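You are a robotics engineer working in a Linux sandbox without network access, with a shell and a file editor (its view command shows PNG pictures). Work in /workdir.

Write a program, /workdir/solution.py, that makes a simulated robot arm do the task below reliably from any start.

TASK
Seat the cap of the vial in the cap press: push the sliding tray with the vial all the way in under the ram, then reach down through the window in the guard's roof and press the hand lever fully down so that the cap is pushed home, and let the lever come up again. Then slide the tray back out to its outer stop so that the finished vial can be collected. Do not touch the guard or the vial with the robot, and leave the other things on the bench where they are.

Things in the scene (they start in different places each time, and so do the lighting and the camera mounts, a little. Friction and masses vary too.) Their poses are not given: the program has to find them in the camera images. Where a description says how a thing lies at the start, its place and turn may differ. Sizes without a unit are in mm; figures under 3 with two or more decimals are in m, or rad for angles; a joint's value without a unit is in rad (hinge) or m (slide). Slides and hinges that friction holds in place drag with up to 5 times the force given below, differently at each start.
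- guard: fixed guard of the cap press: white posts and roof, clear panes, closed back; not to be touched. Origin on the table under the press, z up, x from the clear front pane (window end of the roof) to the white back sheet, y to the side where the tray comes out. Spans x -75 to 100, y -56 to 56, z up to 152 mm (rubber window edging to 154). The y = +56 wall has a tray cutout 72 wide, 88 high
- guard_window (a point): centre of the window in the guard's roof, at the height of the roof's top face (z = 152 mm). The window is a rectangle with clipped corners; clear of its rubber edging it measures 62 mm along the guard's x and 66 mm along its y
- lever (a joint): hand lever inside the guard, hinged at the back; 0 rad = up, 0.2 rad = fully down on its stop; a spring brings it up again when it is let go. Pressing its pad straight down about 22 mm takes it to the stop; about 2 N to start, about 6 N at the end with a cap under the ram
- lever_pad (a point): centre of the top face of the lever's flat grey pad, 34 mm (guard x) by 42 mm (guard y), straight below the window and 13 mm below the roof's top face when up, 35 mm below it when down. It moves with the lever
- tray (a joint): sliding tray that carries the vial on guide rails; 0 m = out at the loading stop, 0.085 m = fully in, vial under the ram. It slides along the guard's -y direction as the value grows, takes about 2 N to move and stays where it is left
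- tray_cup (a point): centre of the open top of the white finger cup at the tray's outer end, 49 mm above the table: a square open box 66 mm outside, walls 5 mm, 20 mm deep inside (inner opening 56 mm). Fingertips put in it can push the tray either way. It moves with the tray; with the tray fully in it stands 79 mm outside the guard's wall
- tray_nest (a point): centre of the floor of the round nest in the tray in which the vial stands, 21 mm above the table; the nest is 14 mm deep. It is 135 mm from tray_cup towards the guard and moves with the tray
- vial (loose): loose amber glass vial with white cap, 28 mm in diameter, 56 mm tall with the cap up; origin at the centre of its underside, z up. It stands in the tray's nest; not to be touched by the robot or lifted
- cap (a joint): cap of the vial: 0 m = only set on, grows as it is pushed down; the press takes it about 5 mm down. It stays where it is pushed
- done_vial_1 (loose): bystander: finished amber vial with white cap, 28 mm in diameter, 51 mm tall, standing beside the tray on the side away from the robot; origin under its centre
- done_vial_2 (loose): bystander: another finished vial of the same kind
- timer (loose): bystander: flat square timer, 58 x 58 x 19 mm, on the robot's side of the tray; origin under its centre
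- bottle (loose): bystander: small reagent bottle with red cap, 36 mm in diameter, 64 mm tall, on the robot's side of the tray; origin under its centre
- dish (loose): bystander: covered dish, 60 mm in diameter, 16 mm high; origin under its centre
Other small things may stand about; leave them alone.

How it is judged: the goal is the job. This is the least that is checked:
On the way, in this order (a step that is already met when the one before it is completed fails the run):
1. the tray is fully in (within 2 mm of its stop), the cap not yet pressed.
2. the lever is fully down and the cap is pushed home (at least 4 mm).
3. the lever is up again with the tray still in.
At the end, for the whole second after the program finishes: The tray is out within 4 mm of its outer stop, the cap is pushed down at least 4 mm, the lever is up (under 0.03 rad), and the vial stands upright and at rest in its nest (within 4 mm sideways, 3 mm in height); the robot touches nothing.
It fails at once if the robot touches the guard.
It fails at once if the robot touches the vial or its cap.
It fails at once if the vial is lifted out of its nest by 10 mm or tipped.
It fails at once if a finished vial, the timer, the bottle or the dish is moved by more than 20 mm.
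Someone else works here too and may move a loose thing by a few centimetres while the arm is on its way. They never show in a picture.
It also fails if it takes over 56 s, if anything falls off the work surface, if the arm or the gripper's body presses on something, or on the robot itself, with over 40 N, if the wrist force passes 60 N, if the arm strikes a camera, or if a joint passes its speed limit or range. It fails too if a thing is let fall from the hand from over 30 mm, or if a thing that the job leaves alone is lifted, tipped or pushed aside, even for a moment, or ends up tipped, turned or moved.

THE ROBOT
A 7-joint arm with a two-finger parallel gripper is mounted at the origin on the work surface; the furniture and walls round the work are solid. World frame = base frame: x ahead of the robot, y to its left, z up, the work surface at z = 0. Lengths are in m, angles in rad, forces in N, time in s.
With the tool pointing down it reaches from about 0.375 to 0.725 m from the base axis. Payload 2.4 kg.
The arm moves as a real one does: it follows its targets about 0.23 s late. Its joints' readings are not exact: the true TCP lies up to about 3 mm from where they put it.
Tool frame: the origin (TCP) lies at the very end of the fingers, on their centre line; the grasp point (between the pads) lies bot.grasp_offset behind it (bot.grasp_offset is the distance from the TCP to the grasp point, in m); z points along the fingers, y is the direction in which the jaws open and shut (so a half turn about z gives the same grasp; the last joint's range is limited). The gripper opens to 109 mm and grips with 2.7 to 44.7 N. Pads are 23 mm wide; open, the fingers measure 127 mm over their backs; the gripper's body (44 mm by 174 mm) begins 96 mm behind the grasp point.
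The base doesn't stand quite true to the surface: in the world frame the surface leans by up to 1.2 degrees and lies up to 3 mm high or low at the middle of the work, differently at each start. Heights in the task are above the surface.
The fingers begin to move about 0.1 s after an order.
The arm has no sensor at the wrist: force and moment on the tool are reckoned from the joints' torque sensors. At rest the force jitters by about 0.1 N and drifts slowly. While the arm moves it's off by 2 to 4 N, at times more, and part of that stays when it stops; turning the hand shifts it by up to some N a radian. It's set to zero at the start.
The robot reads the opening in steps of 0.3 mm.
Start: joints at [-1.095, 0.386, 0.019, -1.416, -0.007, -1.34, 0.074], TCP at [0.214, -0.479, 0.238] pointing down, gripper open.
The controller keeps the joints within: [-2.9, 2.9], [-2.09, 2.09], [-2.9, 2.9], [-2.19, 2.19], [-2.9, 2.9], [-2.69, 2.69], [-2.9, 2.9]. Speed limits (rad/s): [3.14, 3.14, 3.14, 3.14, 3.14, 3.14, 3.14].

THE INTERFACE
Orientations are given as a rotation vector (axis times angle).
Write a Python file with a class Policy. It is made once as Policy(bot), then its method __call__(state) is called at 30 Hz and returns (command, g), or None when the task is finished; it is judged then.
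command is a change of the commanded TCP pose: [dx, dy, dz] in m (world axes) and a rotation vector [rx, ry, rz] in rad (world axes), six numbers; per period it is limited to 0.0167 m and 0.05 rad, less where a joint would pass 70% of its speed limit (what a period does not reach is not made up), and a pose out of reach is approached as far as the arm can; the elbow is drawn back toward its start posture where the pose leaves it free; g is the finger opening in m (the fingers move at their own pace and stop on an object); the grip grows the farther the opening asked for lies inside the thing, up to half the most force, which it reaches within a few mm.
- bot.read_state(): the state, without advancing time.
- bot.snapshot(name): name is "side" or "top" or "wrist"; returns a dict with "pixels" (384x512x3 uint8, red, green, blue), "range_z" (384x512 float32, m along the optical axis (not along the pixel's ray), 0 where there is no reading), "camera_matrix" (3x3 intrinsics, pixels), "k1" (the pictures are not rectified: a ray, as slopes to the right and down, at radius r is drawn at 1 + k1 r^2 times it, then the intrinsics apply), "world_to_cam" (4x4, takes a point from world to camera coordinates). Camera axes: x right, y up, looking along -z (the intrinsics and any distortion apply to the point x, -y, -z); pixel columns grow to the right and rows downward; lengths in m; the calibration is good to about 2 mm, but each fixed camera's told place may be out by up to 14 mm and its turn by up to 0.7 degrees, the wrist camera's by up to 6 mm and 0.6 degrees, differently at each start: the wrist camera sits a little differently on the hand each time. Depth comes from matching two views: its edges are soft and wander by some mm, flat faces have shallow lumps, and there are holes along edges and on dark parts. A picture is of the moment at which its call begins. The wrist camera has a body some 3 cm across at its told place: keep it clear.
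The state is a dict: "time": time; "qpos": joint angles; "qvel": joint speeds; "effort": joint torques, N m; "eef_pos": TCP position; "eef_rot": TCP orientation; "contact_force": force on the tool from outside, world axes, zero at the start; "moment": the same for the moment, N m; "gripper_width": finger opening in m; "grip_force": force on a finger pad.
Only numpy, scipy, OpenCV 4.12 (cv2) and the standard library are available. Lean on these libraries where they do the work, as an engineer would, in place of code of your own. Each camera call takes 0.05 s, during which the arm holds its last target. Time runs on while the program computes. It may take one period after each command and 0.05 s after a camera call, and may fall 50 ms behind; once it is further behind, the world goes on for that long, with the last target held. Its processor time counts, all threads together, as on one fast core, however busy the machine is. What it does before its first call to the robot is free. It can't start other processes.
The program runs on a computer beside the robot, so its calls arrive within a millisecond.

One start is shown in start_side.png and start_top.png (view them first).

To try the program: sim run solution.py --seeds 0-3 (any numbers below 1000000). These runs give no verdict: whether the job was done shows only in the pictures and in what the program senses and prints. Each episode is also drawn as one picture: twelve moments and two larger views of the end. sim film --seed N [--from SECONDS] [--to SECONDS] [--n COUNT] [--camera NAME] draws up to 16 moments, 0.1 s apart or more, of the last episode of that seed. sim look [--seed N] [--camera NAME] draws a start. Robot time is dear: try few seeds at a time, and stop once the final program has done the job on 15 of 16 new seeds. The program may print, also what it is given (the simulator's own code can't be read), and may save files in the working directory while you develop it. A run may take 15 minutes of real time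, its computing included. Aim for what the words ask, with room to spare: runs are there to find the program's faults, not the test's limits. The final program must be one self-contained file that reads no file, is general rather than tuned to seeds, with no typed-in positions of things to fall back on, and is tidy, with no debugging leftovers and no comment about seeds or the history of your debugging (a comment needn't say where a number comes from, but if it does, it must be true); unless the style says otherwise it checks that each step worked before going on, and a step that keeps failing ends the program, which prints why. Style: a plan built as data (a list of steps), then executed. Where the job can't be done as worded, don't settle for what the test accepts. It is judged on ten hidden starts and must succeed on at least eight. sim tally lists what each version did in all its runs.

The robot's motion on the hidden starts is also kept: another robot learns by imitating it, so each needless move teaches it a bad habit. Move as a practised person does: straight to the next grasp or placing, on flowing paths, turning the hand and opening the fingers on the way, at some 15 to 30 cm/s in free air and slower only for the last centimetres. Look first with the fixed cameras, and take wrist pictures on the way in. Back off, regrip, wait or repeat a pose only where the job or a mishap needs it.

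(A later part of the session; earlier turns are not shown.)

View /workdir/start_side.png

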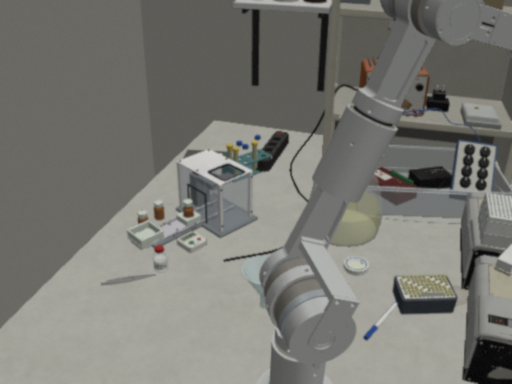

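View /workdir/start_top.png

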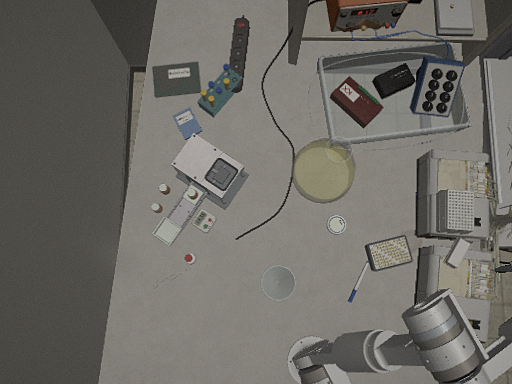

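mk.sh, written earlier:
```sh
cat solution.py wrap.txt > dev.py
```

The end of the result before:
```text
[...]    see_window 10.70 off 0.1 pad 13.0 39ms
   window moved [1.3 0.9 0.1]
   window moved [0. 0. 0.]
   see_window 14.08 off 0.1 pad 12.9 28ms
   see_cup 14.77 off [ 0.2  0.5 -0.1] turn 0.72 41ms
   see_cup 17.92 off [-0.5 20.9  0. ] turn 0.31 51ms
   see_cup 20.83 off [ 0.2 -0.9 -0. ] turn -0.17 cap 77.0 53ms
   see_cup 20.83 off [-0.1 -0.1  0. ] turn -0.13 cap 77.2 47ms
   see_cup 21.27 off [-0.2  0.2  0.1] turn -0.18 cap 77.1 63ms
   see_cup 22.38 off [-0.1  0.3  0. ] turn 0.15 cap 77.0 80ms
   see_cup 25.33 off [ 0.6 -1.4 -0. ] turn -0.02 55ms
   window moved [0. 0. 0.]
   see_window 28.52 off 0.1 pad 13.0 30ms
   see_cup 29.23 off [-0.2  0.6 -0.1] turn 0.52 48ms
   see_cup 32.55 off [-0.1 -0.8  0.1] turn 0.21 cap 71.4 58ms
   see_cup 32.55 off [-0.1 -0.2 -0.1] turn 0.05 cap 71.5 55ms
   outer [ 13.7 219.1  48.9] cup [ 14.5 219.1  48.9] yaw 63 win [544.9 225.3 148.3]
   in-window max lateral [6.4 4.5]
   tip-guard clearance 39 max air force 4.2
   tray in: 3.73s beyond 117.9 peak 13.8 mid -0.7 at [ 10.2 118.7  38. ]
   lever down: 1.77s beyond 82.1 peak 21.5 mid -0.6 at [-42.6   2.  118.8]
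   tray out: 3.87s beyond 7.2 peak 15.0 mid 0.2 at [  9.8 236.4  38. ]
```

```bash
cd /workdir; python3 - <<'E'
import pickle,glob,numpy as np
np.set_printoptions(suppress=True,precision=1,linewidth=200)
d=pickle.load(open(sorted(glob.glob('data/run_*'))[-1],'rb'));L=d['log']
pl,ax=L[-1][3],L[-1][4];o=pl['window']-ax.apply([-.039,0,.152]);G=lambda p:ax.inv().apply(p-o)*1e3
P=np.array([G(l[1]['eef_pos']) for l in L]);k=100+P[100:,1].argmax()
for j in range(k-16,k+6,2):print('%.2f'%L[j][1]['time'],P[j],G(L[j][2]),ax.inv().apply(L[j][1]['contact_force']),L[j][0])
E
cat solution.py
```

```text
31.58 [  9.8 236.4  38. ] [ 14.6 233.4  36.8] [ -5.1 -12.4  -5.8] tray out
31.65 [  9.8 236.4  38.1] [ 14.6 233.4  39. ] [ -4.7 -11.3  -5.8] clear of the tray
31.72 [  9.8 236.3  38. ] [ 14.6 233.3  44.1] [-3.4 -7.9 -4.7] clear of the tray
31.78 [  9.8 236.3  38.3] [ 14.6 233.1  52.3] [-3.1 -5.6 -5. ] clear of the tray
31.85 [ 10.  236.3  40. ] [ 14.6 232.5  63.4] [-2.5 -4.8 -4.8] clear of the tray
31.92 [ 10.4 236.4  44.2] [ 14.6 231.5  77.5] [-2.3 -2.6 -3.9] clear of the tray
31.98 [ 11.1 236.7  50.9] [ 14.6 229.8  94.4] [-2.2 -4.  -2. ] clear of the tray
32.05 [ 12.3 241.2  60.1] [ 14.6 227.9 109.9] [-2.8 -1.4 -0.1] clear of the tray
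32.12 [ 13.4 243.   71.8] [ 14.6 226.1 122.4] [-1.9  0.  -1.7] clear of the tray
32.18 [ 13.9 241.3  85.1] [ 14.6 224.6 131.9] [-2.5  0.4 -0.7] clear of the tray
32.25 [ 14.3 239.8  98.6] [ 14.6 223.5 138.5] [-2.  -0.5 -1.2] clear of the tray
"""Seat a vial's cap in the cap press: tray in, lever down and up, tray out.

The top camera finds the press; the wrist camera refines the finger cup and the roof window
on the way to them. All the work is done with shut fingers, and every push ends on a stop that
is felt. The job is the list PLAN at the end of the file, which Policy executes step by step.

Lengths are in m. Offsets and directions are along the guard's axes.
"""
from collections import deque
from dataclasses import dataclass
from typing import Callable

import cv2
import numpy as np
from scipy import ndimage
from scipy.interpolate import BSpline
from scipy.optimize import least_squares
from scipy.spatial.transform import Rotation

cv2.setNumThreads(1)

# The press.
ROOF_SIZE = np.array([0.175, 0.112])
ROOF_HEIGHT = 0.152
ROOF_TO_WINDOW = np.array([-0.0515, 0.0, 0.0])     # from the roof's centre
WINDOW_TO_CUP = np.array([0.054, 0.220, -0.103])   # with the tray out
PAD_SIZE = np.array([0.034, 0.042])
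PAD_BELOW_ROOF = 0.013
PAD_STROKE = 0.020                                 # at the fingers' edge on the tilted pad
TRAY_STROKE = 0.085
CUP_HEIGHT = 0.049
CUP_DEPTH = 0.020
CUP_RIM_HALF = 0.0305                              # to the centre line of the cup's rim
CUP_INNER_HALF = 0.028
CUP_TO_SEATED_CAP = np.array([0.0, -0.135, 0.023])  # to the centre of its top

# The robot.
PERIOD = 1 / 30
LAG_PERIODS = 7                                    # the arm follows its target this much later
MAX_SHIFT, MAX_TURN = 0.016, 0.045                 # per period
INNER_REACH = 0.42
FINGER_HALF_WIDTH = 0.0115
FINGER_LENGTH = 0.107
BODY_EDGE_Z = -0.115                               # tool z at which the wrist camera sees the body end
HAND_IN_GUARD = Rotation.from_matrix([[0, -1, 0], [-1, 0, 0], [0, 0, -1]])  # camera towards the guard

# The motion.
AIR_SPEED = 0.29
ENTRY_SPEED = 0.07                                 # over the last ENTRY_LENGTH of a move
ENTRY_LENGTH = 0.02
ACCELERATION = 0.7
CREEP_ZONE = 0.004                                 # a stop is felt for from this far before it
STOP_TOLERANCE = 0.008
STOP_FORCE = 5.0                                   # N, on top of the sliding force
BUMP_FORCE = 20.0                                  # N, in free air
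RELEASE = 0.003                                    # eased off after a push
CLEARANCE = 0.05
CUP_DIP = 0.012
CUP_SLACK = CUP_INNER_HALF - FINGER_HALF_WIDTH
TRIES = 3

UP = np.array([0.0, 0.0, 1.0])
OUT = np.array([0.0, 1.0, 0.0])


class StepFailed(Exception):
    """A step did not work. `redo` names the step to take the plan up from, if not this one."""

    def __init__(self, why, redo=None):
        super().__init__(why)
        self.redo = redo


class NotSeen(StepFailed):
    """A picture did not show what was looked for; another one may."""


def capped(vector, limit):
    """The vector (or each row of an array), shortened to at most `limit`."""
    length = np.linalg.norm(vector, axis=-1, keepdims=True)
    return vector * np.minimum(1.0, limit / np.maximum(length, 1e-12))


# ---------------------------------------------------------------- perception

class Camera:
    """A camera whose depth pictures are turned into points."""

    def __init__(self, bot, name):
        self.bot, self.name = bot, name
        self.rays = None

    def shoot(self, origin=np.zeros(3), axes=Rotation.identity()):
        """Each pixel's point in the frame (`origin`, `axes`), NaN where there is no reading."""
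        shot = self.bot.snapshot(self.name)
        depth = np.where(shot["range_z"] > 0, shot["range_z"], np.float32(np.nan))
        if self.rays is None:
            grid = np.indices(depth.shape, np.float32)[::-1].reshape(2, -1).T.copy()
            xy = cv2.undistortPoints(grid[:, None], shot["camera_matrix"], np.array([shot["k1"], 0, 0, 0]))
            right, down = xy.reshape(*depth.shape, 2).transpose(2, 0, 1)
            self.rays = np.dstack([right, -down, -np.ones_like(right)])
        pose = np.linalg.inv(shot["world_to_cam"])[:3]
        pose[:, 3] -= origin
        return cv2.transform(self.rays * depth[..., None], axes.as_matrix().T @ pose)


def fit_surface(points):
    """The work surface as z = a x + b y + c."""
    radius = np.hypot(points[..., 0], points[..., 1])
    near = points[(radius > 0.25) & (radius < 0.8) & (np.abs(points[..., 2]) < 0.05)][::7]
    design = np.column_stack([near[:, :2], np.ones(len(near))])
    keep = np.ones(len(near), bool)
    for tolerance in (0.02, 0.01, 0.006, 0.004, 0.004):
        plane = np.linalg.lstsq(design[keep], near[keep, 2], rcond=None)[0]
        keep = np.abs(design @ plane - near[:, 2]) < tolerance
    return plane


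def find_roof(points, heights):
    """Centre (x, y) of the guard's roof and the direction from its window to its back."""
    level = ndimage.binary_opening(ndimage.binary_closing(np.abs(heights - ROOF_HEIGHT) < 0.010))
    labels, _ = ndimage.label(level)
    candidates = []
    for label in np.flatnonzero(np.bincount(labels.ravel())[1:] > 400) + 1:
        xy = points[(labels == label) & (np.abs(heights - ROOF_HEIGHT) < 0.010)][:, :2]
        centre, size, angle = cv2.minAreaRect(xy.astype(np.float32))
        angle = np.radians(angle + (90 if size[0] < size[1] else 0))
        along = np.array([np.cos(angle), np.sin(angle)])
        along *= np.sign((xy.mean(axis=0) - centre) @ along)  # the window leaves its end emptier
        candidates.append((np.abs(sorted(size, reverse=True) - ROOF_SIZE).max(), np.array(centre), along))
    misfit, centre, along = min(candidates, key=lambda c: c[0], default=(np.inf, None, None))
    if misfit > 0.025:
        raise NotSeen("the guard's roof is not in the top picture")
    return centre, along


def fit_rim(xy, search=0.065, cell=0.002):
    """Centre and turn of the cup's square rim among points at its height, within `search` of the origin."""
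    def off_rim(p):
        return np.maximum(np.abs(p[..., 0]), np.abs(p[..., 1])) - CUP_RIM_HALF

    count = int((CUP_RIM_HALF + search) / cell)
    edges = (np.arange(-count, count + 2) - 0.5) * cell
    seen = np.histogram2d(*xy.T, bins=[edges, edges])[0] > 0
    span = int(CUP_RIM_HALF / cell) + 2
    cells = (np.moveaxis(np.indices((2 * span + 1,) * 2), 0, -1) - span) * cell
    rim = np.abs(off_rim(cells)) < cell
    cover = cv2.filter2D(seen.astype(np.float32), -1, (rim / rim.sum()).astype(np.float32),
                         borderType=cv2.BORDER_CONSTANT)
    if cover.max() < 0.35:
        raise NotSeen("the finger cup is not in the wrist picture")
    guess = (np.array(np.unravel_index(cover.argmax(), cover.shape)) - count) * cell
    near = xy[np.abs(off_rim(xy - guess)) < 0.006]

    def residuals(pose):
        cos, sin = np.cos(pose[2]), np.sin(pose[2])
        return off_rim((near - pose[:2]) @ np.array([[cos, -sin], [sin, cos]]))

    pose = least_squares(residuals, [*guess, 0.0], loss="soft_l1", f_scale=0.002, max_nfev=12,
                         x_scale=[1, 1, 30]).x
    return pose[:2], pose[2]


def in_box(points, centre, half):
    """Which points lie in an upright box."""
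    return np.logical_and.reduce([np.abs(points[..., i] - centre[i]) < half[i] for i in range(3)])


def face_level(points, centre, half, what):
    """Height of the largest level face in a box."""
    heights = points[..., 2][in_box(points, centre, half)]
    if len(heights) < 30:
        raise NotSeen(f"{what} is not in the wrist picture")
    counts, edges = np.histogram(heights, bins=np.arange(heights.min() - 0.002, heights.max() + 0.004, 0.002))
    commonest = edges[ndimage.uniform_filter1d(counts, 3).argmax()] + 0.001
    return float(np.median(heights[np.abs(heights - commonest) < 0.005]))


class Scene:
    """What is known of the press: its axes, and named places in the world.

    The places are "window", "cup", and the cup's places at the tray's "outer stop" and "inner stop".
    """

    def __init__(self, bot):
        self.top, self.wrist = Camera(bot, "top"), Camera(bot, "wrist")
        self.axes = None
        self.places = {}
        self.obstacles = None
        self.wrist_error = np.zeros(3)
        self.window_found = False
        self.tray_moved = False

    def at(self, place, offset=(0, 0, 0)):
        return self.places[place] + self.axes.apply(offset)

    def offset(self, place, origin):
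        return self.axes.inv().apply(self.places[place] - self.places[origin])

    def survey(self, hand):
        """Find the press and whatever stands on the bench with the top camera."""
        points = self.top.shoot()
        a, b, c = fit_surface(points)
        heights = points[..., 2] - (a * points[..., 0] + b * points[..., 1] + c)
        centre, along = find_roof(points, heights)
        self.axes = Rotation.align_vectors([[-a, -b, 1], [*along, 0]], [UP, [1, 0, 0]], [np.inf, 1])[0]
        roof = np.array([*centre, a * centre[0] + b * centre[1] + c + ROOF_HEIGHT])
        self.places["window"] = roof + self.axes.apply(ROOF_TO_WINDOW)
        self.places["cup"] = self.places["outer stop"] = self.at("window", WINDOW_TO_CUP)
        self.places["inner stop"] = self.at("outer stop", -TRAY_STROKE * OUT)
        edges = ndimage.morphological_gradient(np.nan_to_num(heights), size=3) > 0.03
        robot = (heights > 0.4) | in_box(points, hand + 0.15 * UP, (0.14, 0.14, 0.15))
        self.obstacles = points[(heights > 0.1) & ~edges & ~robot][::2]

    def calibrate_wrist(self, position, rotation):
        """Measure how far the wrist camera sees the hand from where it is. The arm must be at rest."""
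        points = self.wrist.shoot(position, rotation)
        x, y, z = points[points[..., 2] < 0].T
        fingers = (z > -0.075) & (z < -0.01) & (np.abs(x) < 0.025) & (np.abs(y) < 0.08)
        body = (z < -FINGER_LENGTH) & (np.abs(y) < 0.04)
        if fingers.sum() < 200 or body.sum() < 200:
            raise NotSeen("the hand is not in the wrist picture")
        finger_x = np.percentile(x[fingers], 80)
        finger_y = np.percentile(y[fingers & (np.abs(x - finger_x) < 0.0015)], [2, 98]).mean()
        body_face = (np.abs(x - np.median(x[body])) < 0.0015) & (np.abs(y) < 0.04) & (z < -0.09)
        error = [finger_x - FINGER_HALF_WIDTH, finger_y, np.percentile(z[body_face], 98) - BODY_EDGE_Z]
        self.wrist_error = np.clip(error, -0.008, 0.008)

    def view(self, place):
        """A wrist picture as points in the guard's axes about `place`."""
        return self.wrist.shoot(self.at(place, HAND_IN_GUARD.apply(self.wrist_error)), self.axes)

    def see_cup(self):
        """The cup's offset and turn from where it is believed to be, and the points about it."""
        points = self.view("cup")
        points = points[in_box(points, (0, -0.04, 0), (0.1, 0.14, 0.09))]
        top = face_level(points, -CUP_HEIGHT * UP, (0.1, 0.1, 0.035), "the bench") + CUP_HEIGHT
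        xy, turn = fit_rim(points[np.abs(points[:, 2] - top + 0.001) < 0.007, :2])
        floor = face_level(points, (*xy, top - CUP_DEPTH), (0.02, 0.02, 0.008), "the cup's floor")
        offset = np.array([*xy, floor + CUP_DEPTH])
        return offset, turn, points - offset

    def see_window(self):
        """The heights of the roof and of the lever's pad, and the points about the window."""
        points = self.view("window")
        roof = face_level(points, (0, 0, 0), (0.06, 0.06, 0.01), "the roof")
        pad = face_level(points, (0, 0, roof - 0.024), (0.014, 0.018, 0.02), "the lever's pad")
        return roof, pad, points

    def find_cup(self):
        """Correct the cup's place and, until the tray has been moved, the whole press's pose with it."""
        offset, turn, _ = self.see_cup()
        cup = self.at("cup", offset)
        if not self.tray_moved:
            layout = {place: self.offset(place, "cup") for place in self.places}
            self.axes = self.axes * Rotation.from_rotvec(turn * UP)
            self.places = {place: cup + self.axes.apply(shift) for place, shift in layout.items()}
        self.places["cup"] = cup

    def carry_cup(self, fingertips, direction):
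        """Keep the cup's place ahead of fingertips that push it."""
        pushed = (fingertips - self.places["cup"]) @ direction - CUP_SLACK
        if pushed > 0:
            self.places["cup"] = self.places["cup"] + pushed * direction
            self.tray_moved = True

    def find_window(self):
        """Correct the window's place by the pad straight below it. The window stays put, so once is enough."""
        if self.window_found:
            return
        roof, pad, points = self.see_window()
        labels, _ = ndimage.label(in_box(points, (0, 0, pad), (0.04, 0.04, 0.003)))
        x, y, _ = points[labels == np.bincount(labels[labels > 0]).argmax()].T
        sides = np.percentile(y, [0.5, 99.5])
        beside_lever = np.abs(y - sides.mean()) >= np.ptp(sides) / 4
        extent = np.array([np.percentile(x[beside_lever], [0.5, 99.5]), sides])
        if np.abs(np.ptp(extent, axis=1) - PAD_SIZE).max() > 0.010:
            raise NotSeen("the lever's pad is not seen whole")
        self.places["window"] = self.at("window", (*extent.mean(axis=1), roof))
        self.window_found = True

    def check_tray_in(self):
        self.find_cup()
        short = self.offset("cup", "inner stop") @ OUT
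        if short > 0.003:
            raise StepFailed(f"the tray stands {short * 1000:.0f} mm short of its inner stop")

    def check_lever_up(self):
        roof, pad, _ = self.see_window()
        if roof - pad > PAD_BELOW_ROOF + 0.003:
            raise StepFailed("the lever has not come up")

    def check_tray_out(self):
        self.find_cup()
        short = self.offset("outer stop", "cup") @ OUT
        if short > 0.003:
            raise StepFailed(f"the tray stands {short * 1000:.0f} mm short of its outer stop")

    def check_cap_seated(self):
        raised = face_level(self.see_cup()[2], CUP_TO_SEATED_CAP, (0.009, 0.009, 0.012), "the vial's cap")
        raised -= CUP_TO_SEATED_CAP[2]
        if raised > 0.002:
            raise StepFailed(f"the cap stands {raised * 1000:.0f} mm proud")


# ---------------------------------------------------------------- motion

class Arm:
    """The latest state and the commanded pose."""

    def __init__(self, state):
        self.state = state
        self.target = np.array(state["eef_pos"])
        self.rotation = Rotation.from_rotvec(state["eef_rot"])
        self.shifts = deque([np.zeros(3)], maxlen=LAG_PERIODS)

    @property
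    def position(self):
        return np.asarray(self.state["eef_pos"])

    @property
    def force(self):
        return np.asarray(self.state["contact_force"])

    @property
    def velocity(self):
        """Of the commanded pose."""
        return self.shifts[-1] / PERIOD

    @property
    def still_to_come(self):
        """Motion that has been ordered and that the arm has yet to make."""
        return np.sum(self.shifts, axis=0)

    def command(self, target, rotation=None):
        """One period's command towards a pose, with the fingers shut."""
        shift = capped(target - self.target, MAX_SHIFT)
        turn = np.zeros(3) if rotation is None else capped((rotation * self.rotation.inv()).as_rotvec(), MAX_TURN)
        self.shifts.append(shift)
        self.target = self.target + shift
        self.rotation = Rotation.from_rotvec(turn) * self.rotation
        return np.concatenate([shift, turn]), 0.0

    def hold(self, target, periods):
        for _ in range(periods):
            yield self.command(target)


def spline_weights(count, parameters):
    """Weights of the `count` control points of a clamped B-spline at each parameter in [0, 1]."""
    degree = min(3, count - 1)
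    knots = np.pad(np.linspace(0, 1, count - degree + 1), degree, mode="edge")
    return BSpline.design_matrix(np.clip(parameters, 0, 1), knots, degree).toarray()


def schedule(controls, start_speed):
    """For each period along a spline: the control points' weights and the distance covered."""
    parameters = np.linspace(0, 1, 240)
    steps = np.diff(spline_weights(len(controls), parameters) @ controls, axis=0)
    lengths = np.maximum(np.linalg.norm(steps, axis=1), 1e-9)
    distance = np.concatenate([[0], np.cumsum(lengths)])
    bend = np.linalg.norm(np.diff(steps / lengths[:, None], axis=0), axis=1) / lengths[1:]
    speed = np.clip(np.sqrt(ACCELERATION / (np.pad(bend, 1, mode="edge") + 1e-9)), 0.03, AIR_SPEED)
    speed = np.minimum(speed, np.where(distance > distance[-1] - ENTRY_LENGTH, ENTRY_SPEED, AIR_SPEED))
    speed[0] = max(start_speed, 0.01)
    speed = np.sqrt(np.min(speed ** 2 + 2 * ACCELERATION * np.abs(distance - distance[:, None]), axis=1))
    times = np.concatenate([[0], np.cumsum(2 * lengths / (speed[1:] + speed[:-1]))])
    ticks = np.linspace(0, times[-1], int(np.ceil(times[-1] / PERIOD)) + 1)[1:]
    return spline_weights(len(controls), np.interp(ticks, times, parameters)), np.interp(ticks, times, distance)


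def route_over(scene, start, goal):
    """Control points from start to goal: straight up, across above the guard, straight down."""
    up = scene.axes.apply(UP)
    level = scene.at("window", (CLEARANCE + 0.015) * UP)

    def above(point, drop):
        return point + max((level - point) @ up - drop, 0.0) * up

    return np.array([start, above(start, 0.045), above(start, 0), above(goal, 0), above(goal, 0.045), goal])


def route_round(scene, start, goal):
    """Control points from afar to goal: round the base, above the things on the bench, then down."""
    if np.linalg.norm(goal - start) < 0.35:
        return route_over(scene, start, goal)
    via = start + np.array([[0.08], [0.3], [0.55], [0.8]]) * (goal - start)
    via[:, :2] *= np.maximum(1, INNER_REACH / np.linalg.norm(via[:, :2], axis=1, keepdims=True))
    controls = np.vstack([start, via, goal, goal, goal])
    track = spline_weights(len(controls), np.linspace(0, 0.8, 30)) @ controls[:, :2]
    gap = np.linalg.norm(scene.obstacles[:, None, :2] - track, axis=2).min(axis=1)
    needed = np.where(gap < 0.09, scene.obstacles[:, 2], scene.obstacles[:, 2] - FINGER_LENGTH)[gap < 0.14]
    cruise = max(start[2] + 0.02, needed.max(initial=0) + CLEARANCE)
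    controls[1:5, 2] = cruise
    controls[5, 2] = (cruise + goal[2]) / 2 + 0.04
    controls[6, 2] = goal[2] + 0.07
    return controls


def route_up(scene, start, goal):
    """Control points from start straight up, then on to goal."""
    return np.array([start, start + scene.axes.apply(CLEARANCE * UP), goal])


# ---------------------------------------------------------------- kinds of step

@dataclass
class Survey:
    """Look at the bench and at the hand before moving."""
    name: str
    checks: tuple = ()

    def run(self, scene, arm, owed):
        scene.survey(arm.position)
        scene.calibrate_wrist(arm.position, arm.rotation)
        yield from ()


@dataclass
class Look:
    """A wrist picture `at` this far along a move; negative counts back from its end."""
    action: Callable
    at: float
    redo: str = None

    def run(self, scene, arm):
        """Act on a picture; should it not show the thing, pause and take another."""
        for attempt in range(1, TRIES + 1):
            try:
                return self.action(scene)
            except NotSeen:
                if attempt == TRIES:
                    raise
            except StepFailed as failure:
                raise StepFailed(str(failure), self.redo) from None
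            yield from arm.hold(arm.target, 5)


@dataclass
class Move:
    """Carry the fingertips along a route to `offset` from `place`.

    On the way it makes the checks owed for the step before, then its own looks.
    """
    name: str
    route: Callable
    place: str
    offset: np.ndarray
    looks: tuple = ()
    checks: tuple = ()

    def run(self, scene, arm, owed):
        start_rotation = arm.rotation
        goal = scene.at(self.place, self.offset)
        controls = self.route(scene, arm.target, goal)
        weights, covered = schedule(controls, arm.velocity[2])
        total = covered[-1]
        follows_goal = np.arange(len(controls)) >= max(len(controls) - 3, 2)
        correction = np.zeros(3)
        looks = [*owed, *self.looks]
        for weight, distance in zip(weights, covered):
            while looks and distance >= (looks[0].at if looks[0].at > 0 else total + looks[0].at):
                yield from looks.pop(0).run(scene, arm)
            turn = (scene.axes * HAND_IN_GUARD * start_rotation.inv()).as_rotvec()
            share = np.sin(np.pi / 2 * min(1.0, distance / (0.7 * total))) ** 2
            rotation = Rotation.from_rotvec(share * turn) * start_rotation
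            # The route's end glides to where the latest picture puts the goal, and must get there in time.
            while True:
                error = scene.at(self.place, self.offset) - goal - correction
                correction += capped(0.25 * error, 0.002)
                yield arm.command(weight @ controls + (weight @ follows_goal) * correction, rotation)
                if np.linalg.norm(error) < 0.003 + 0.2 * (total - distance):
                    break
            if distance > 0.04 and np.linalg.norm(arm.force) > BUMP_FORCE:
                raise StepFailed("the hand bumped into something")


@dataclass
class Push:
    """Push along `direction` until the stop is felt, which is due `travel` beyond `place`."""
    name: str
    place: str
    direction: np.ndarray
    travel: float
    speed: float
    creep: float
    force_limit: float
    redo: str
    checks: tuple
    carries_cup: bool = False

    def run(self, scene, arm, owed):
        direction = scene.axes.apply(self.direction)
        stop = scene.places[self.place] @ direction + self.travel
        idle = arm.force
        loads, shorts, sliding = [], [], None
        while True:
            load, short = (idle - arm.force) @ direction, stop - arm.position @ direction
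            loads.append(load)
            shorts.append(short)
            if self.carries_cup:
                scene.carry_cup(arm.position, direction)
            if sliding is None and short < CREEP_ZONE:
                sliding = np.median(loads[-3:])
            stalled = np.ptp(shorts[-4:]) < 0.0006
            if sliding is not None and stalled and load > sliding + STOP_FORCE:
                break
            if np.linalg.norm(arm.force - idle) > self.force_limit:
                raise StepFailed(f"blocked {short * 1000:.0f} mm before the stop", self.redo)
            if short < -STOP_TOLERANCE or arm.target @ direction > stop + 0.04:
                raise StepFailed("no stop was felt where it should be", self.redo)
            braking = np.sqrt(ACCELERATION * max(short - arm.still_to_come @ direction - CREEP_ZONE, 0.0))
            speed = min(max(arm.velocity @ direction, 0.0) + ACCELERATION * PERIOD, self.speed,
                        max(braking, self.creep))
            yield arm.command(arm.target + speed * PERIOD * direction)
        ease = ((arm.target - arm.position) @ direction + RELEASE) * direction
        for _ in range(4):
            yield arm.command(arm.target - ease / 4)


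# ---------------------------------------------------------------- the plan

PLAN = [
    Survey("find the press"),
    Move("into the cup", route_round, "cup", -CUP_DIP * UP,
         looks=(Look(Scene.find_cup, -0.27), Look(Scene.find_cup, -0.10))),
    Push("tray in", "inner stop", -OUT, CUP_SLACK, carries_cup=True,
         speed=0.12, creep=0.025, force_limit=28, redo="into the cup",
         checks=(Look(Scene.check_tray_in, 0.13, redo="into the cup"),)),
    Move("onto the lever", route_over, "window", -(PAD_BELOW_ROOF - 0.003) * UP,
         looks=(Look(Scene.find_window, -0.10),)),
    Push("lever down", "window", -UP, PAD_BELOW_ROOF + PAD_STROKE,
         speed=0.06, creep=0.015, force_limit=36, redo="onto the lever",
         checks=(Look(Scene.check_lever_up, 0.12, redo="onto the lever"),)),
    Move("back into the cup", route_over, "cup", -CUP_DIP * UP,
         looks=(Look(Scene.find_cup, -0.10),)),
    Push("tray out", "outer stop", OUT, CUP_SLACK, carries_cup=True,
         speed=0.12, creep=0.025, force_limit=28, redo="back into the cup",
         checks=(Look(Scene.check_tray_out, -0.001, redo="back into the cup"),
                 Look(Scene.check_cap_seated, -0.001, redo="into the cup"))),
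    Move("clear of the tray", route_up, "cup", 0.11 * UP),
]


class Policy:
    def __init__(self, bot):
        self.scene = Scene(bot)
        self.arm = None
        self.commands = self.execute(PLAN)

    def __call__(self, state):
        if self.arm is None:
            self.arm = Arm(state)
        self.arm.state = state
        return next(self.commands, None)

    def execute(self, plan):
        """Run the steps in order. A failed one is taken up again, until it has failed TRIES times."""
        names = [step.name for step in plan]
        failures = dict.fromkeys(names, 0)
        index, owed = 0, ()
        while index < len(plan):
            step = plan[index]
            try:
                yield from step.run(self.scene, self.arm, owed)
                index, owed = index + 1, step.checks
            except StepFailed as failure:
                yield from self.arm.hold(self.arm.position, 10)
                failures[step.name] += 1
                if failures[step.name] == TRIES:
                    print(f"Giving up at '{step.name}': {failure}.")
                    return
                if failure.redo:
                    index, owed = names.index(failure.redo), ()
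                print(f"At '{step.name}': {failure}. Going on from '{names[index]}'.")
        print("Done: the cap is seated, the lever is up and the tray is out.")
```

```bash
cd /workdir; cat > edit.py <<'E'
s=open('solution.py').read()
def rep(a,b,n=1):
    global s
    assert s.count(a)==n,(s.count(a),a)
    s=s.replace(a,b)
rep('RELEASE = 0.003                                    # eased off after a push','RELEASE = 0.010                                    # eased off after a push, so as to leave without scraping\nRELEASE_PERIODS = 5')
rep('''range(4):
            yield arm.command(arm.target - ease / 4)''','''range(RELEASE_PERIODS):
            yield arm.command(arm.target - ease / RELEASE_PERIODS)''')
rep('''    """The vector (or each row of an array), shortened to at most `limit`."""
    length = np.linalg.norm(vector, axis=-1, keepdims=True)
    return vector * np.minimum(1.0, limit / np.maximum(length, 1e-12))''','''    """The vector, shortened to at most `limit`."""
    return vector * (limit / max(np.linalg.norm(vector), limit))''')
rep('''    def check_lever_up(self):''','''    def check_lever_up(self):''')
rep('''    """Push along `direction` until the stop is felt, which is due `travel` beyond `place`."""''','''    """Push along `direction` until the stop is felt, which is due `travel` beyond `place`.

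    It slows from `speed` to `creep` near the stop. Its `checks` are made during the next move.
    """''')
open('solution.py','w').write(s)
E
python3 edit.py; sh mk.sh; sim run dev.py --seeds 6-9 | grep -v drawn; python3 an.py 4; python3 an.py 1 v | grep -E "onto the lever|clear of" | cut -c1-100
```

```text
seed 6: ran (15.63 s, 0.1 s of it while the program computed)
  peaks (forces smoothed over 0.04 s; joint_speed as a share of its limit): {'wrist_N': 22.14, 'joint_speed': 0.24}
  printed:
    Done: the cap is seated, the lever is up and the tray is out.
    data/run_1799220360_350448.pkl
seed 7: ran (14.83 s)
  peaks (forces smoothed over 0.04 s; joint_speed as a share of its limit): {'wrist_N': 20.03, 'joint_speed': 0.23}
  printed:
    Done: the cap is seated, the lever is up and the tray is out.
    data/run_1799220356_468291.pkl
seed 8: ran (15.13 s)
  peaks (forces smoothed over 0.04 s; joint_speed as a share of its limit): {'wrist_N': 18.71, 'joint_speed': 0.25}
  printed:
    Done: the cap is seated, the lever is up and the tray is out.
    data/run_1799220370_758370.pkl
seed 9: ran (15.0 s)
  peaks (forces smoothed over 0.04 s; joint_speed as a share of its limit): {'wrist_N': 19.14, 'joint_speed': 0.26}
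  printed:
    Done: the cap is seated, the lever is up and the tray is out.
    data/run_1799220365_980453.pkl
4 run
===== data/run_1799220356_468291.pkl err [-0.3 -0.5 -1.7] T 13.5
   see_cup 2.43 off [8.3 5.2 0.1] turn -0.32 cap 74.7 28ms
   see_cup 3.08 off [-0.8 -1.5 -0.2] turn -0.86 cap 74.6 35ms
   see_cup 6.17 off [ 0.9 -0.7 -0.7] turn 0.28 38ms
   see_window 6.75 off -2.7 pad 13.0 20ms
   window moved [ 1.3 -1.3 -2.7]
   see_window 9.37 off 0.7 pad 12.8 17ms
   see_cup 10.05 off [-0.2  0.6 -0.2] turn 0.95 36ms
   see_cup 13.40 off [-0.4 -0.   1.1] turn 0.14 cap 69.4 36ms
   see_cup 13.40 off [-0.1  0.1 -0.1] turn 0.32 cap 69.4 29ms
   outer [ 13.7 221.3  51.7] cup [ 14.  220.3  51.9] yaw 82 win [623.9 146.6 150. ]
   in-window max lateral [3.5 4.5]
   tip-guard clearance 43 max air force 3.5
   tray in: 1.73s beyond 0.5 peak 16.4 mid 7.4 at [ 12.8 119.3  39.4]
   lever down: 1.17s beyond -0.8 peak 18.7 mid 7.7 at [-42.4   2.8 119.8]
   tray out: 1.67s beyond -0.9 peak 16.2 mid 7.7 at [  9.5 236.8  39.8]
===== data/run_1799220360_350448.pkl err [-0.1  2.8 -4.6] T 14.3
   see_cup 3.07 off [ 6.9 -0.2  0.3] turn 0.12 cap 75.1 35ms
   see_cup 3.72 off [-0.1 -0.8 -1.5] turn -0.41 cap 75.4 51ms
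   see_cup 6.80 off [ 0.8 -0.9 -0.9] turn -0.11 35ms
   see_window 7.38 off -2.3 pad 13.1 18ms
   window moved [ 1.3  0.1 -2.3]
   see_window 10.07 off 0.5 pad 12.9 30ms
   see_cup 10.75 off [0.4 0.5 0.2] turn 0.45 39ms
   see_cup 14.20 off [-0.4 -0.4  0.5] turn -0.04 cap 70.0 44ms
   see_cup 14.20 off [-0.  0. -0.] turn 0.01 cap 70.2 29ms
   outer [ 13.7 219.9  51.3] cup [ 14.6 219.3  51.1] yaw 58 win [513.1 231.1 151.1]
   in-window max lateral [2.4 2.5]
   tip-guard clearance 44 max air force 4.8
   tray in: 1.73s beyond -0.4 peak 16.5 mid 8.7 at [ 12.2 118.7  39.3]
   lever down: 1.23s beyond 0.4 peak 20.7 mid 10.0 at [-41.2   0.3 118.6]
   tray out: 1.77s beyond -0.2 peak 15.0 mid 7.8 at [ 12.7 236.2  38.9]
===== data/run_1799220365_980453.pkl err [ 0.1  3.2 -2.1] T 13.7
   see_cup 2.50 off [ 4.4 10.5 -5.5] turn -2.37 cap 77.3 51ms
   see_cup 3.15 off [-0.1  0.4 -0.1] turn -0.35 cap 77.0 48ms
   see_cup 6.10 off [ 1.6 -2.  -0.4] turn 0.67 31ms
   see_window 6.72 off -0.3 pad 13.1 20ms
   window moved [ 3.3 -0.2 -0.3]
   see_window 9.47 off -0.3 pad 13.0 32ms
   see_cup 10.15 off [ 0.3 -0.2  0. ] turn 1.65 52ms
   see_cup 13.57 off [-1.4 -1.7  0.4] turn 0.83 cap 71.8 29ms
   see_cup 13.57 off [-0. -0.  0.] turn 0.72 cap 71.8 48ms
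   outer [ 11.7 220.2  49.3] cup [ 12.2 220.   49.4] yaw 78 win [631.  160.6 146.5]
   in-window max lateral [3.5 1.8]
   tip-guard clearance 47 max air force 4.2
   tray in: 1.60s beyond -1.8 peak 14.8 mid 5.2 at [ 11.6 120.5  38.3]
   lever down: 1.33s beyond 1.1 peak 17.6 mid 8.0 at [-42.4   0.3 117.9]
   tray out: 1.73s beyond 1.6 peak 13.2 mid 5.1 at [ 12.  238.2  38.8]
===== data/run_1799220370_758370.pkl err [-1.7 -1.4 -1.5] T 13.8
   see_cup 2.67 off [ 8.3  0.8 -9.7] turn -0.33 cap 75.9 64ms
   see_cup 3.32 off [-0.8  0.7  0. ] turn 0.53 cap 76.2 44ms
   see_cup 6.33 off [ 1.1 -1.1  0.2] turn -0.15 52ms
   see_window 6.95 off -0.3 pad 12.9 28ms
   window moved [ 0.7  0.9 -0.3]
   see_window 9.63 off 0.3 pad 12.9 25ms
   see_cup 10.32 off [-0.4  0.3 -0.1] turn 0.20 50ms
   see_cup 13.70 off [-0.3 -0.9  0.3] turn -0.28 cap 71.0 34ms
   see_cup 13.70 off [-0.4  0.1 -0.1] turn -0.32 cap 71.0 52ms
   outer [ 14.3 219.1  49.3] cup [ 14.7 218.7  49.6] yaw 79 win [571.5 214.4 147.6]
   in-window max lateral [3.6 2.2]
   tip-guard clearance 46 max air force 5.2
   tray in: 1.67s beyond -0.8 peak 12.8 mid 4.1 at [ 13.4 118.4  38.3]
   lever down: 1.27s beyond 0.6 peak 19.4 mid 8.5 at [-42.4  -0.2 118.5]
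   tray out: 1.70s beyond 0.5 peak 13.9 mid 4.9 at [ 12.2 236.   38.9]
      5.70 [ 13.4 118.4  38.3] [ 14.3 128.4  38.8] [4.1 7.  6. ] onto the lever
      5.73 [ 13.4 118.4  38.1] [ 14.3 128.4  40.4] [3.6 5.2 8. ] onto the lever
      5.77 [ 13.3 118.4  37.9] [ 14.3 128.4  41.9] [3.8 1.7 3.8] onto the lever
      5.80 [ 13.1 118.4  37.7] [ 14.3 128.4  44.8] [ 3.2 -1.1  1.1] onto the lever
      5.83 [ 12.7 118.5  37.7] [ 14.3 128.4  48.4] [ 2.7 -3.5 -0.6] onto the lever
      5.87 [ 11.1 119.4  38.1] [ 14.3 128.4  52.9] [ 0.8 -3.2 -0.2] onto the lever
      5.90 [  9.6 120.6  38.8] [ 14.3 128.4  58.1] [ 1.7 -3.8 -0.4] onto the lever
      5.93 [  8.7 121.8  40. ] [ 14.3 128.4  64.1] [ 0.9 -3.6 -0.3] onto the lever
      5.97 [  8.5 122.4  41.9] [ 14.3 128.4  70.8] [ 1.  -4.5 -0.5] onto the lever
      6.00 [  8.6 123.   44.1] [ 14.3 128.4  78.3] [-0.2 -3.5 -0.6] onto the lever
      7.70 [-39.2   1.3 166.3] [-39.   -0.  144.3] [ 1.6 -3.   0.5] onto the lever
      7.73 [-39.4   0.9 163.3] [-39.  -0. 142.] [ 2.  -3.6  1.3] onto the lever
      12.77 [ 12.2 236.   38.9] [ 15.  226.1  38. ] [ -1.5 -16.2  -7.5] clear of the tray
      12.80 [ 12.2 236.   39. ] [ 15.  226.1  39.5] [ -1.1 -13.4  -8. ] clear of the tray
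      12.83 [ 12.3 236.   39.2] [ 15.  226.   41.6] [-0.7 -9.  -3.7] clear of the tray
      12.87 [ 12.6 236.   39.5] [ 15.  226.   44.6] [-0.2 -5.9 -1.6] clear of the tray
      12.90 [ 12.9 236.   39.8] [ 15.  226.   48.2] [ 0.1 -6.9 -2.1] clear of the tray
      12.93 [ 14.2 236.   40.2] [ 15.  225.9  52.6] [ 0.8 -5.  -1.1] clear of the tray
      12.97 [ 15.7 235.9  40.9] [ 15.  225.8  57.8] [ 1.5 -3.8 -1.6] clear of the tray
      13.00 [ 16.4 235.   41.9] [ 15.  225.6  63.6] [ 0.9 -5.  -1. ] clear of the tray
      13.03 [ 17.  234.2  42.9] [ 15.  225.4  70.3] [ 1.2 -5.  -2.7] clear of the tray
      13.07 [ 17.4 233.5  44.6] [ 15.  225.2  77.6] [ 0.9 -3.6 -2.7] clear of the tray
```

```bash
cd /workdir; cat > edit.py <<'E'
s=open('solution.py').read()
def rep(a,b,n=1):
    global s
    assert s.count(a)==n,(s.count(a),a)
    s=s.replace(a,b)
rep('CUP_TO_SEATED_CAP = np.array([0.0, -0.135, 0.023])  # to the centre of its top','''CUP_TO_NEST = np.array([0.0, -0.135, -0.014])      # to the centre of the nest's top
SEATED_CAP_ABOVE_NEST = 0.037''')
rep('''        raised = face_level(self.see_cup()[2], CUP_TO_SEATED_CAP, (0.009, 0.009, 0.012), "the vial's cap")
        raised -= CUP_TO_SEATED_CAP[2]
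        if raised > 0.002:''','''        points = self.see_cup()[2] - CUP_TO_NEST
        nest = face_level(points, (0, 0, 0), (0.021, 0.021, 0.007), "the nest")
        cap = face_level(points, SEATED_CAP_ABOVE_NEST * UP, (0.009, 0.009, 0.012), "the vial's cap")
        raised = cap - nest - SEATED_CAP_ABOVE_NEST
        if raised > 0.0015:''')
rep('''        if short > 0.003:
            raise StepFailed(f"the tray stands {short * 1000:.0f} mm short of its inner''','''        if short > 0.002:
            raise StepFailed(f"the tray stands {short * 1000:.0f} mm short of its inner''')
open('solution.py','w').write(s)
E
python3 edit.py; cat > v.py <<'E'
import glob,pickle,numpy as np,solution as S
class B:
    def snapshot(s,n):return s.d
b=B()
for f in sorted(glob.glob('data/run_*')):
    d=pickle.load(open(f,'rb'));pl,ax=d['log'][-1][3:5];sc=S.Scene(b);sc.wrist_error=d['err'];sc.axes=ax;o=[]
    if len(d['pics'])>11 or d['log'][-1][0]!='clear of the tray':continue
    for k in(3,-1):
        sc.places={'cup':pl['outer stop']};b.d=d['pics'][k][2];p=sc.see_cup()[2]-S.CUP_TO_NEST
        o+=[S.face_level(p,.037*S.UP,(.009,.009,.012),'')-S.face_level(p,(0,0,0),(.021,.021,.007),'')-.037,S.in_box(p,(0,0,0),(.021,.021,.007)).sum()/1e3]
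    sc.places=dict(pl);sc.tray_moved=True;sc.places['cup']=pl['inner stop'];b.d=d['pics'][4][2];sc.find_cup();o.append(sc.offset('cup','inner stop')[1])
    print(np.round(np.array(o)*1e3,1))
E
python3 v.py
```

```text
[ 5.000e+00  8.050e+02 -5.000e-01  1.145e+03 -1.000e+00]
[ 5.000e+00  7.600e+02 -6.000e-01  1.134e+03 -8.000e-01]
[ 4.800e+00  7.550e+02 -6.000e-01  1.141e+03 -1.200e+00]
[ 4.900e+00  7.550e+02 -6.000e-01  1.066e+03 -7.000e-01]
[ 5.100e+00  7.580e+02 -5.000e-01  1.085e+03 -4.000e-01]
[ 4.900e+00  7.360e+02 -4.000e-01  1.115e+03 -1.200e+00]
[ 4.900e+00  7.770e+02 -6.000e-01  1.171e+03 -5.000e-01]
[ 5.000e+00  7.400e+02 -4.000e-01  1.119e+03 -1.000e-01]
[ 4.800e+00  7.850e+02 -5.000e-01  1.113e+03 -3.000e-01]
```

```bash
cd /workdir; sim run solution.py --seeds 1000-1007 | grep -v drawn
```

```text
seed 1000: ran (15.55 s, 0.05 s of it while the program computed)
  peaks (forces smoothed over 0.04 s; joint_speed as a share of its limit): {'wrist_N': 19.16, 'joint_speed': 0.2}
  printed:
    Done: the cap is seated, the lever is up and the tray is out.
seed 1001: ran (15.37 s)
  peaks (forces smoothed over 0.04 s; joint_speed as a share of its limit): {'wrist_N': 20.33, 'joint_speed': 0.23}
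  printed:
    Done: the cap is seated, the lever is up and the tray is out.
seed 1002: ran (15.2 s, 0.1 s of it while the program computed)
  peaks (forces smoothed over 0.04 s; joint_speed as a share of its limit): {'wrist_N': 20.66, 'joint_speed': 0.24}
  printed:
    Done: the cap is seated, the lever is up and the tray is out.
seed 1003: ran (15.52 s, 0.12 s of it while the program computed)
  peaks (forces smoothed over 0.04 s; joint_speed as a share of its limit): {'wrist_N': 21.37, 'joint_speed': 0.23}
  printed:
    Done: the cap is seated, the lever is up and the tray is out.
seed 1004: ran (15.6 s)
  peaks (forces smoothed over 0.04 s; joint_speed as a share of its limit): {'wrist_N': 17.09, 'joint_speed': 0.23}
  printed:
    Done: the cap is seated, the lever is up and the tray is out.
seed 1005: ran (15.3 s)
  peaks (forces smoothed over 0.04 s; joint_speed as a share of its limit): {'wrist_N': 18.47, 'joint_speed': 0.22}
  printed:
    Done: the cap is seated, the lever is up and the tray is out.
seed 1006: ran (15.39 s, 0.06 s of it while the program computed)
  peaks (forces smoothed over 0.04 s; joint_speed as a share of its limit): {'wrist_N': 21.73, 'joint_speed': 0.24}
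  printed:
    Done: the cap is seated, the lever is up and the tray is out.
seed 1007: ran (15.48 s, 0.05 s of it while the program computed)
  peaks (forces smoothed over 0.04 s; joint_speed as a share of its limit): {'wrist_N': 19.2, 'joint_speed': 0.21}
  printed:
    Done: the cap is seated, the lever is up and the tray is out.
8 run
```

```bash
cd /workdir; sim run solution.py --seeds 1008-1015; sim tally; sim film --seed 1008 --from 7 --to 10.5 --n 12 --camera wrist
```

```text
seed 1008: ran (15.3 s, 0.07 s of it while the program computed)
  peaks (forces smoothed over 0.04 s; joint_speed as a share of its limit): {'wrist_N': 18.57, 'joint_speed': 0.28}
  printed:
    Done: the cap is seated, the lever is up and the tray is out.
seed 1009: ran (15.2 s)
  peaks (forces smoothed over 0.04 s; joint_speed as a share of its limit): {'wrist_N': 19.82, 'joint_speed': 0.24}
  printed:
    Done: the cap is seated, the lever is up and the tray is out.
seed 1010: ran (15.53 s)
  peaks (forces smoothed over 0.04 s; joint_speed as a share of its limit): {'wrist_N': 19.75, 'joint_speed': 0.26}
  printed:
    Done: the cap is seated, the lever is up and the tray is out.
seed 1011: ran (15.53 s)
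  peaks (forces smoothed over 0.04 s; joint_speed as a share of its limit): {'wrist_N': 20.5, 'joint_speed': 0.23}
  printed:
    Done: the cap is seated, the lever is up and the tray is out.
seed 1012: ran (15.27 s)
  peaks (forces smoothed over 0.04 s; joint_speed as a share of its limit): {'wrist_N': 21.16, 'joint_speed': 0.24}
  printed:
    Done: the cap is seated, the lever is up and the tray is out.
seed 1013: ran (15.63 s)
  peaks (forces smoothed over 0.04 s; joint_speed as a share of its limit): {'wrist_N': 19.83, 'joint_speed': 0.22}
  printed:
    Done: the cap is seated, the lever is up and the tray is out.
seed 1014: ran (14.87 s)
  peaks (forces smoothed over 0.04 s; joint_speed as a share of its limit): {'wrist_N': 20.1, 'joint_speed': 0.27}
  printed:
    Done: the cap is seated, the lever is up and the tray is out.
seed 1015: ran (15.47 s)
  peaks (forces smoothed over 0.04 s; joint_speed as a share of its limit): {'wrist_N': 19.83, 'joint_speed': 0.23}
  printed:
    Done: the cap is seated, the lever is up and the tray is out.
seed 1008 drawn, picture: /workdir/pics/film_41_1008.png
seed 1009 drawn, picture: /workdir/pics/film_41_1009.png
seed 1010 drawn, picture: /workdir/pics/film_41_1010.png
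seed 1011 drawn, picture: /workdir/pics/film_41_1011.png
seed 1012 drawn, picture: /workdir/pics/film_41_1012.png
seed 1013 drawn, picture: /workdir/pics/film_41_1013.png
seed 1014 drawn, picture: /workdir/pics/film_41_1014.png
seed 1015 drawn, picture: /workdir/pics/film_41_1015.png
8 run
version 1, probe0.py: 1 runs, on seeds 0; peak wrist force 0 N, highest fall 0 mm, largest shift of a thing to be left alone 0 mm
version 2, probe0.py: 11 runs, on seeds 1-11; peak wrist force 0 N, highest fall 0 mm, largest shift of a thing to be left alone 0 mm
version 3, probe1.py: 2 runs, on seeds 0-1; peak wrist force 2 N, highest fall 0 mm, largest shift of a thing to be left alone 0 mm
version 4, dev.py: 1 runs, on seeds 0; peak wrist force 22 N, highest fall 0 mm, largest shift of a thing to be left alone 0 mm
version 5, dev.py: 4 runs, on seeds 1-4; peak wrist force 32 N, highest fall 0 mm, largest shift of a thing to be left alone 0 mm
version 6, fault.py: 1 runs, on seeds 5; peak wrist force 46 N, highest fall 0 mm, largest shift of a thing to be left alone 0 mm
version 7, fault.py: 1 runs, on seeds 5; peak wrist force 23 N, highest fall 0 mm, largest shift of a thing to be left alone 0 mm
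version 8, dev.py: 4 runs, on seeds 6-9; peak wrist force 22 N, highest fall 0 mm, largest shift of a thing to be left alone 0 mm
version 9, solution.py as it stands: 16 runs, on seeds 1000-1015; peak wrist force 22 N, highest fall 0 mm, largest shift of a thing to be left alone 0 mm
picture: /workdir/pics/part_0_1008.png
```

View /workdir/pics/part_0_1008.png

```bash
cd /workdir; python3 - <<'E'
import cv2,glob,numpy as np
fs=sorted(glob.glob('pics/film_*_10??.png'),key=lambda f:f[-8:]);print(len(fs))
ims=[cv2.imread(f)[675:,:600][:330,100:550] for f in fs]
while len(ims)%4:ims.append(ims[0]*0)
cv2.imwrite('pics/t.png',np.vstack([np.hstack(ims[i:i+4]) for i in range(0,len(ims),4)]))
E
```

View /workdir/pics/t.png

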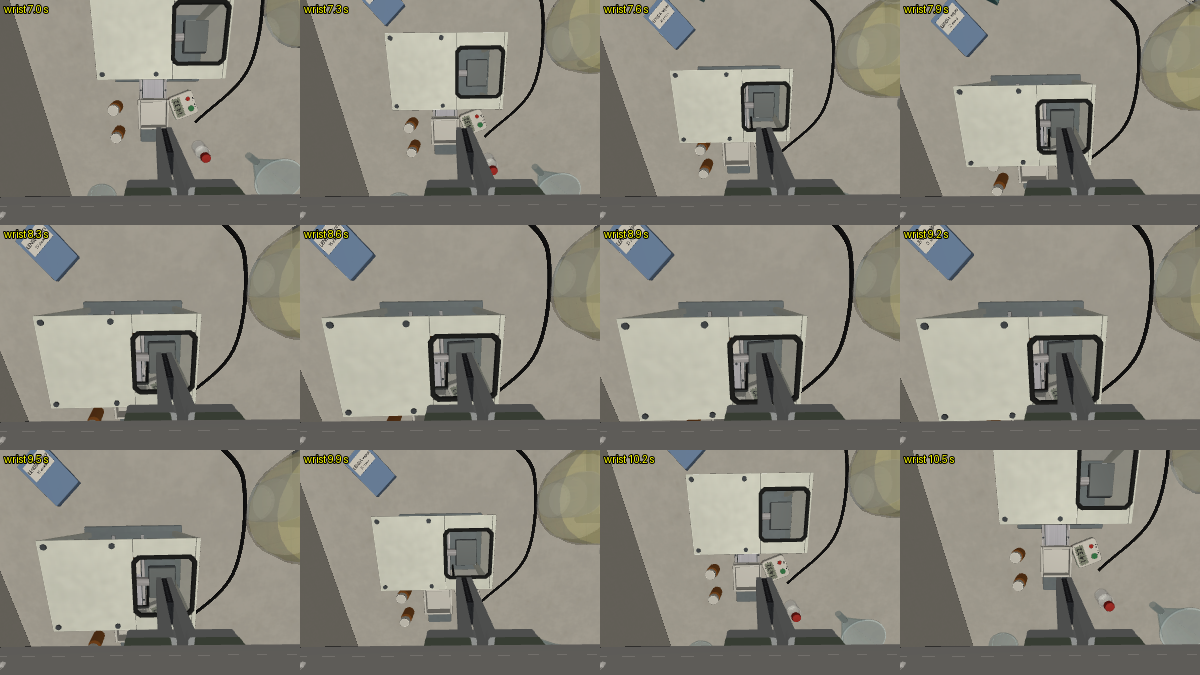

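```text
16
```

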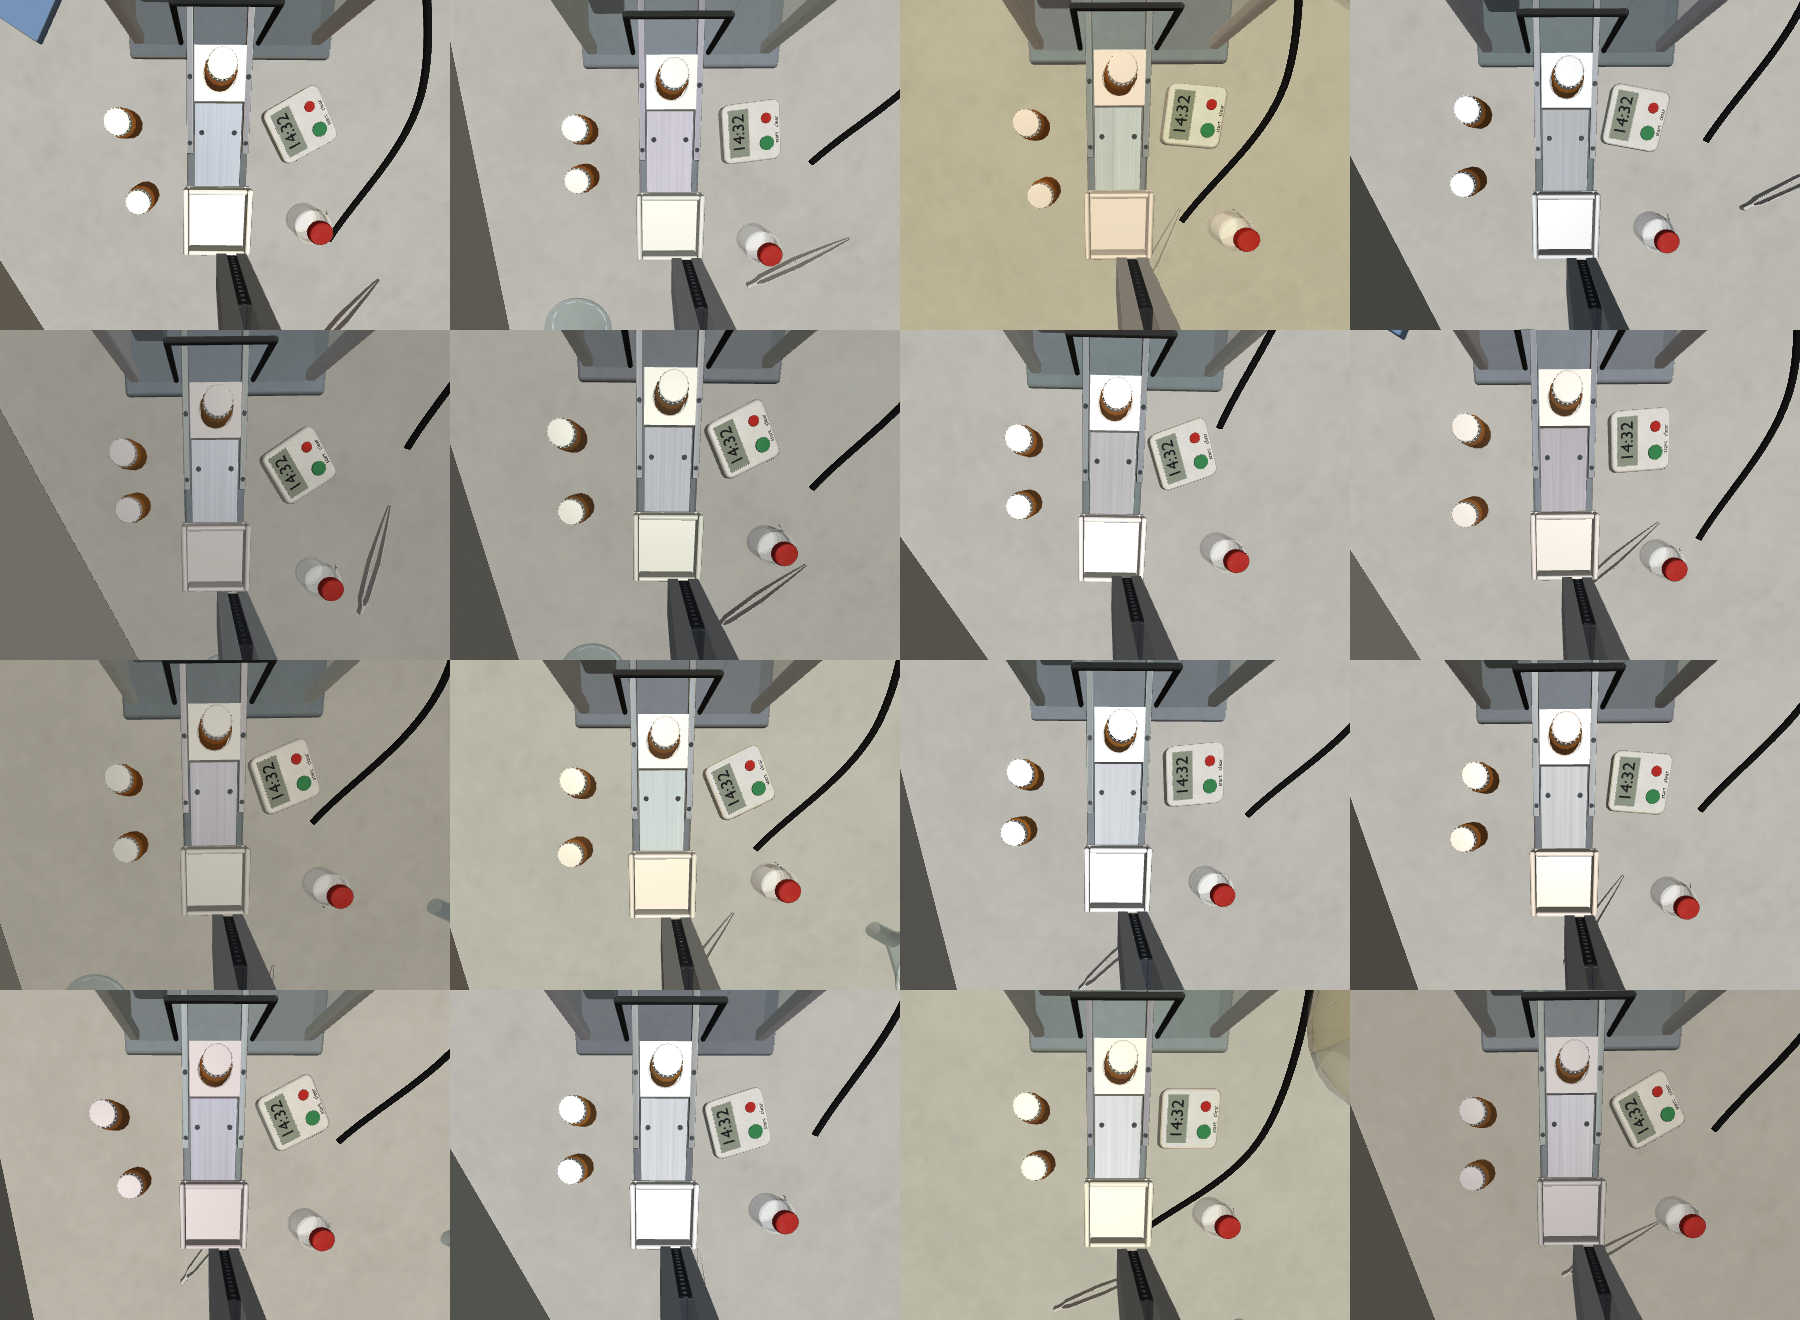

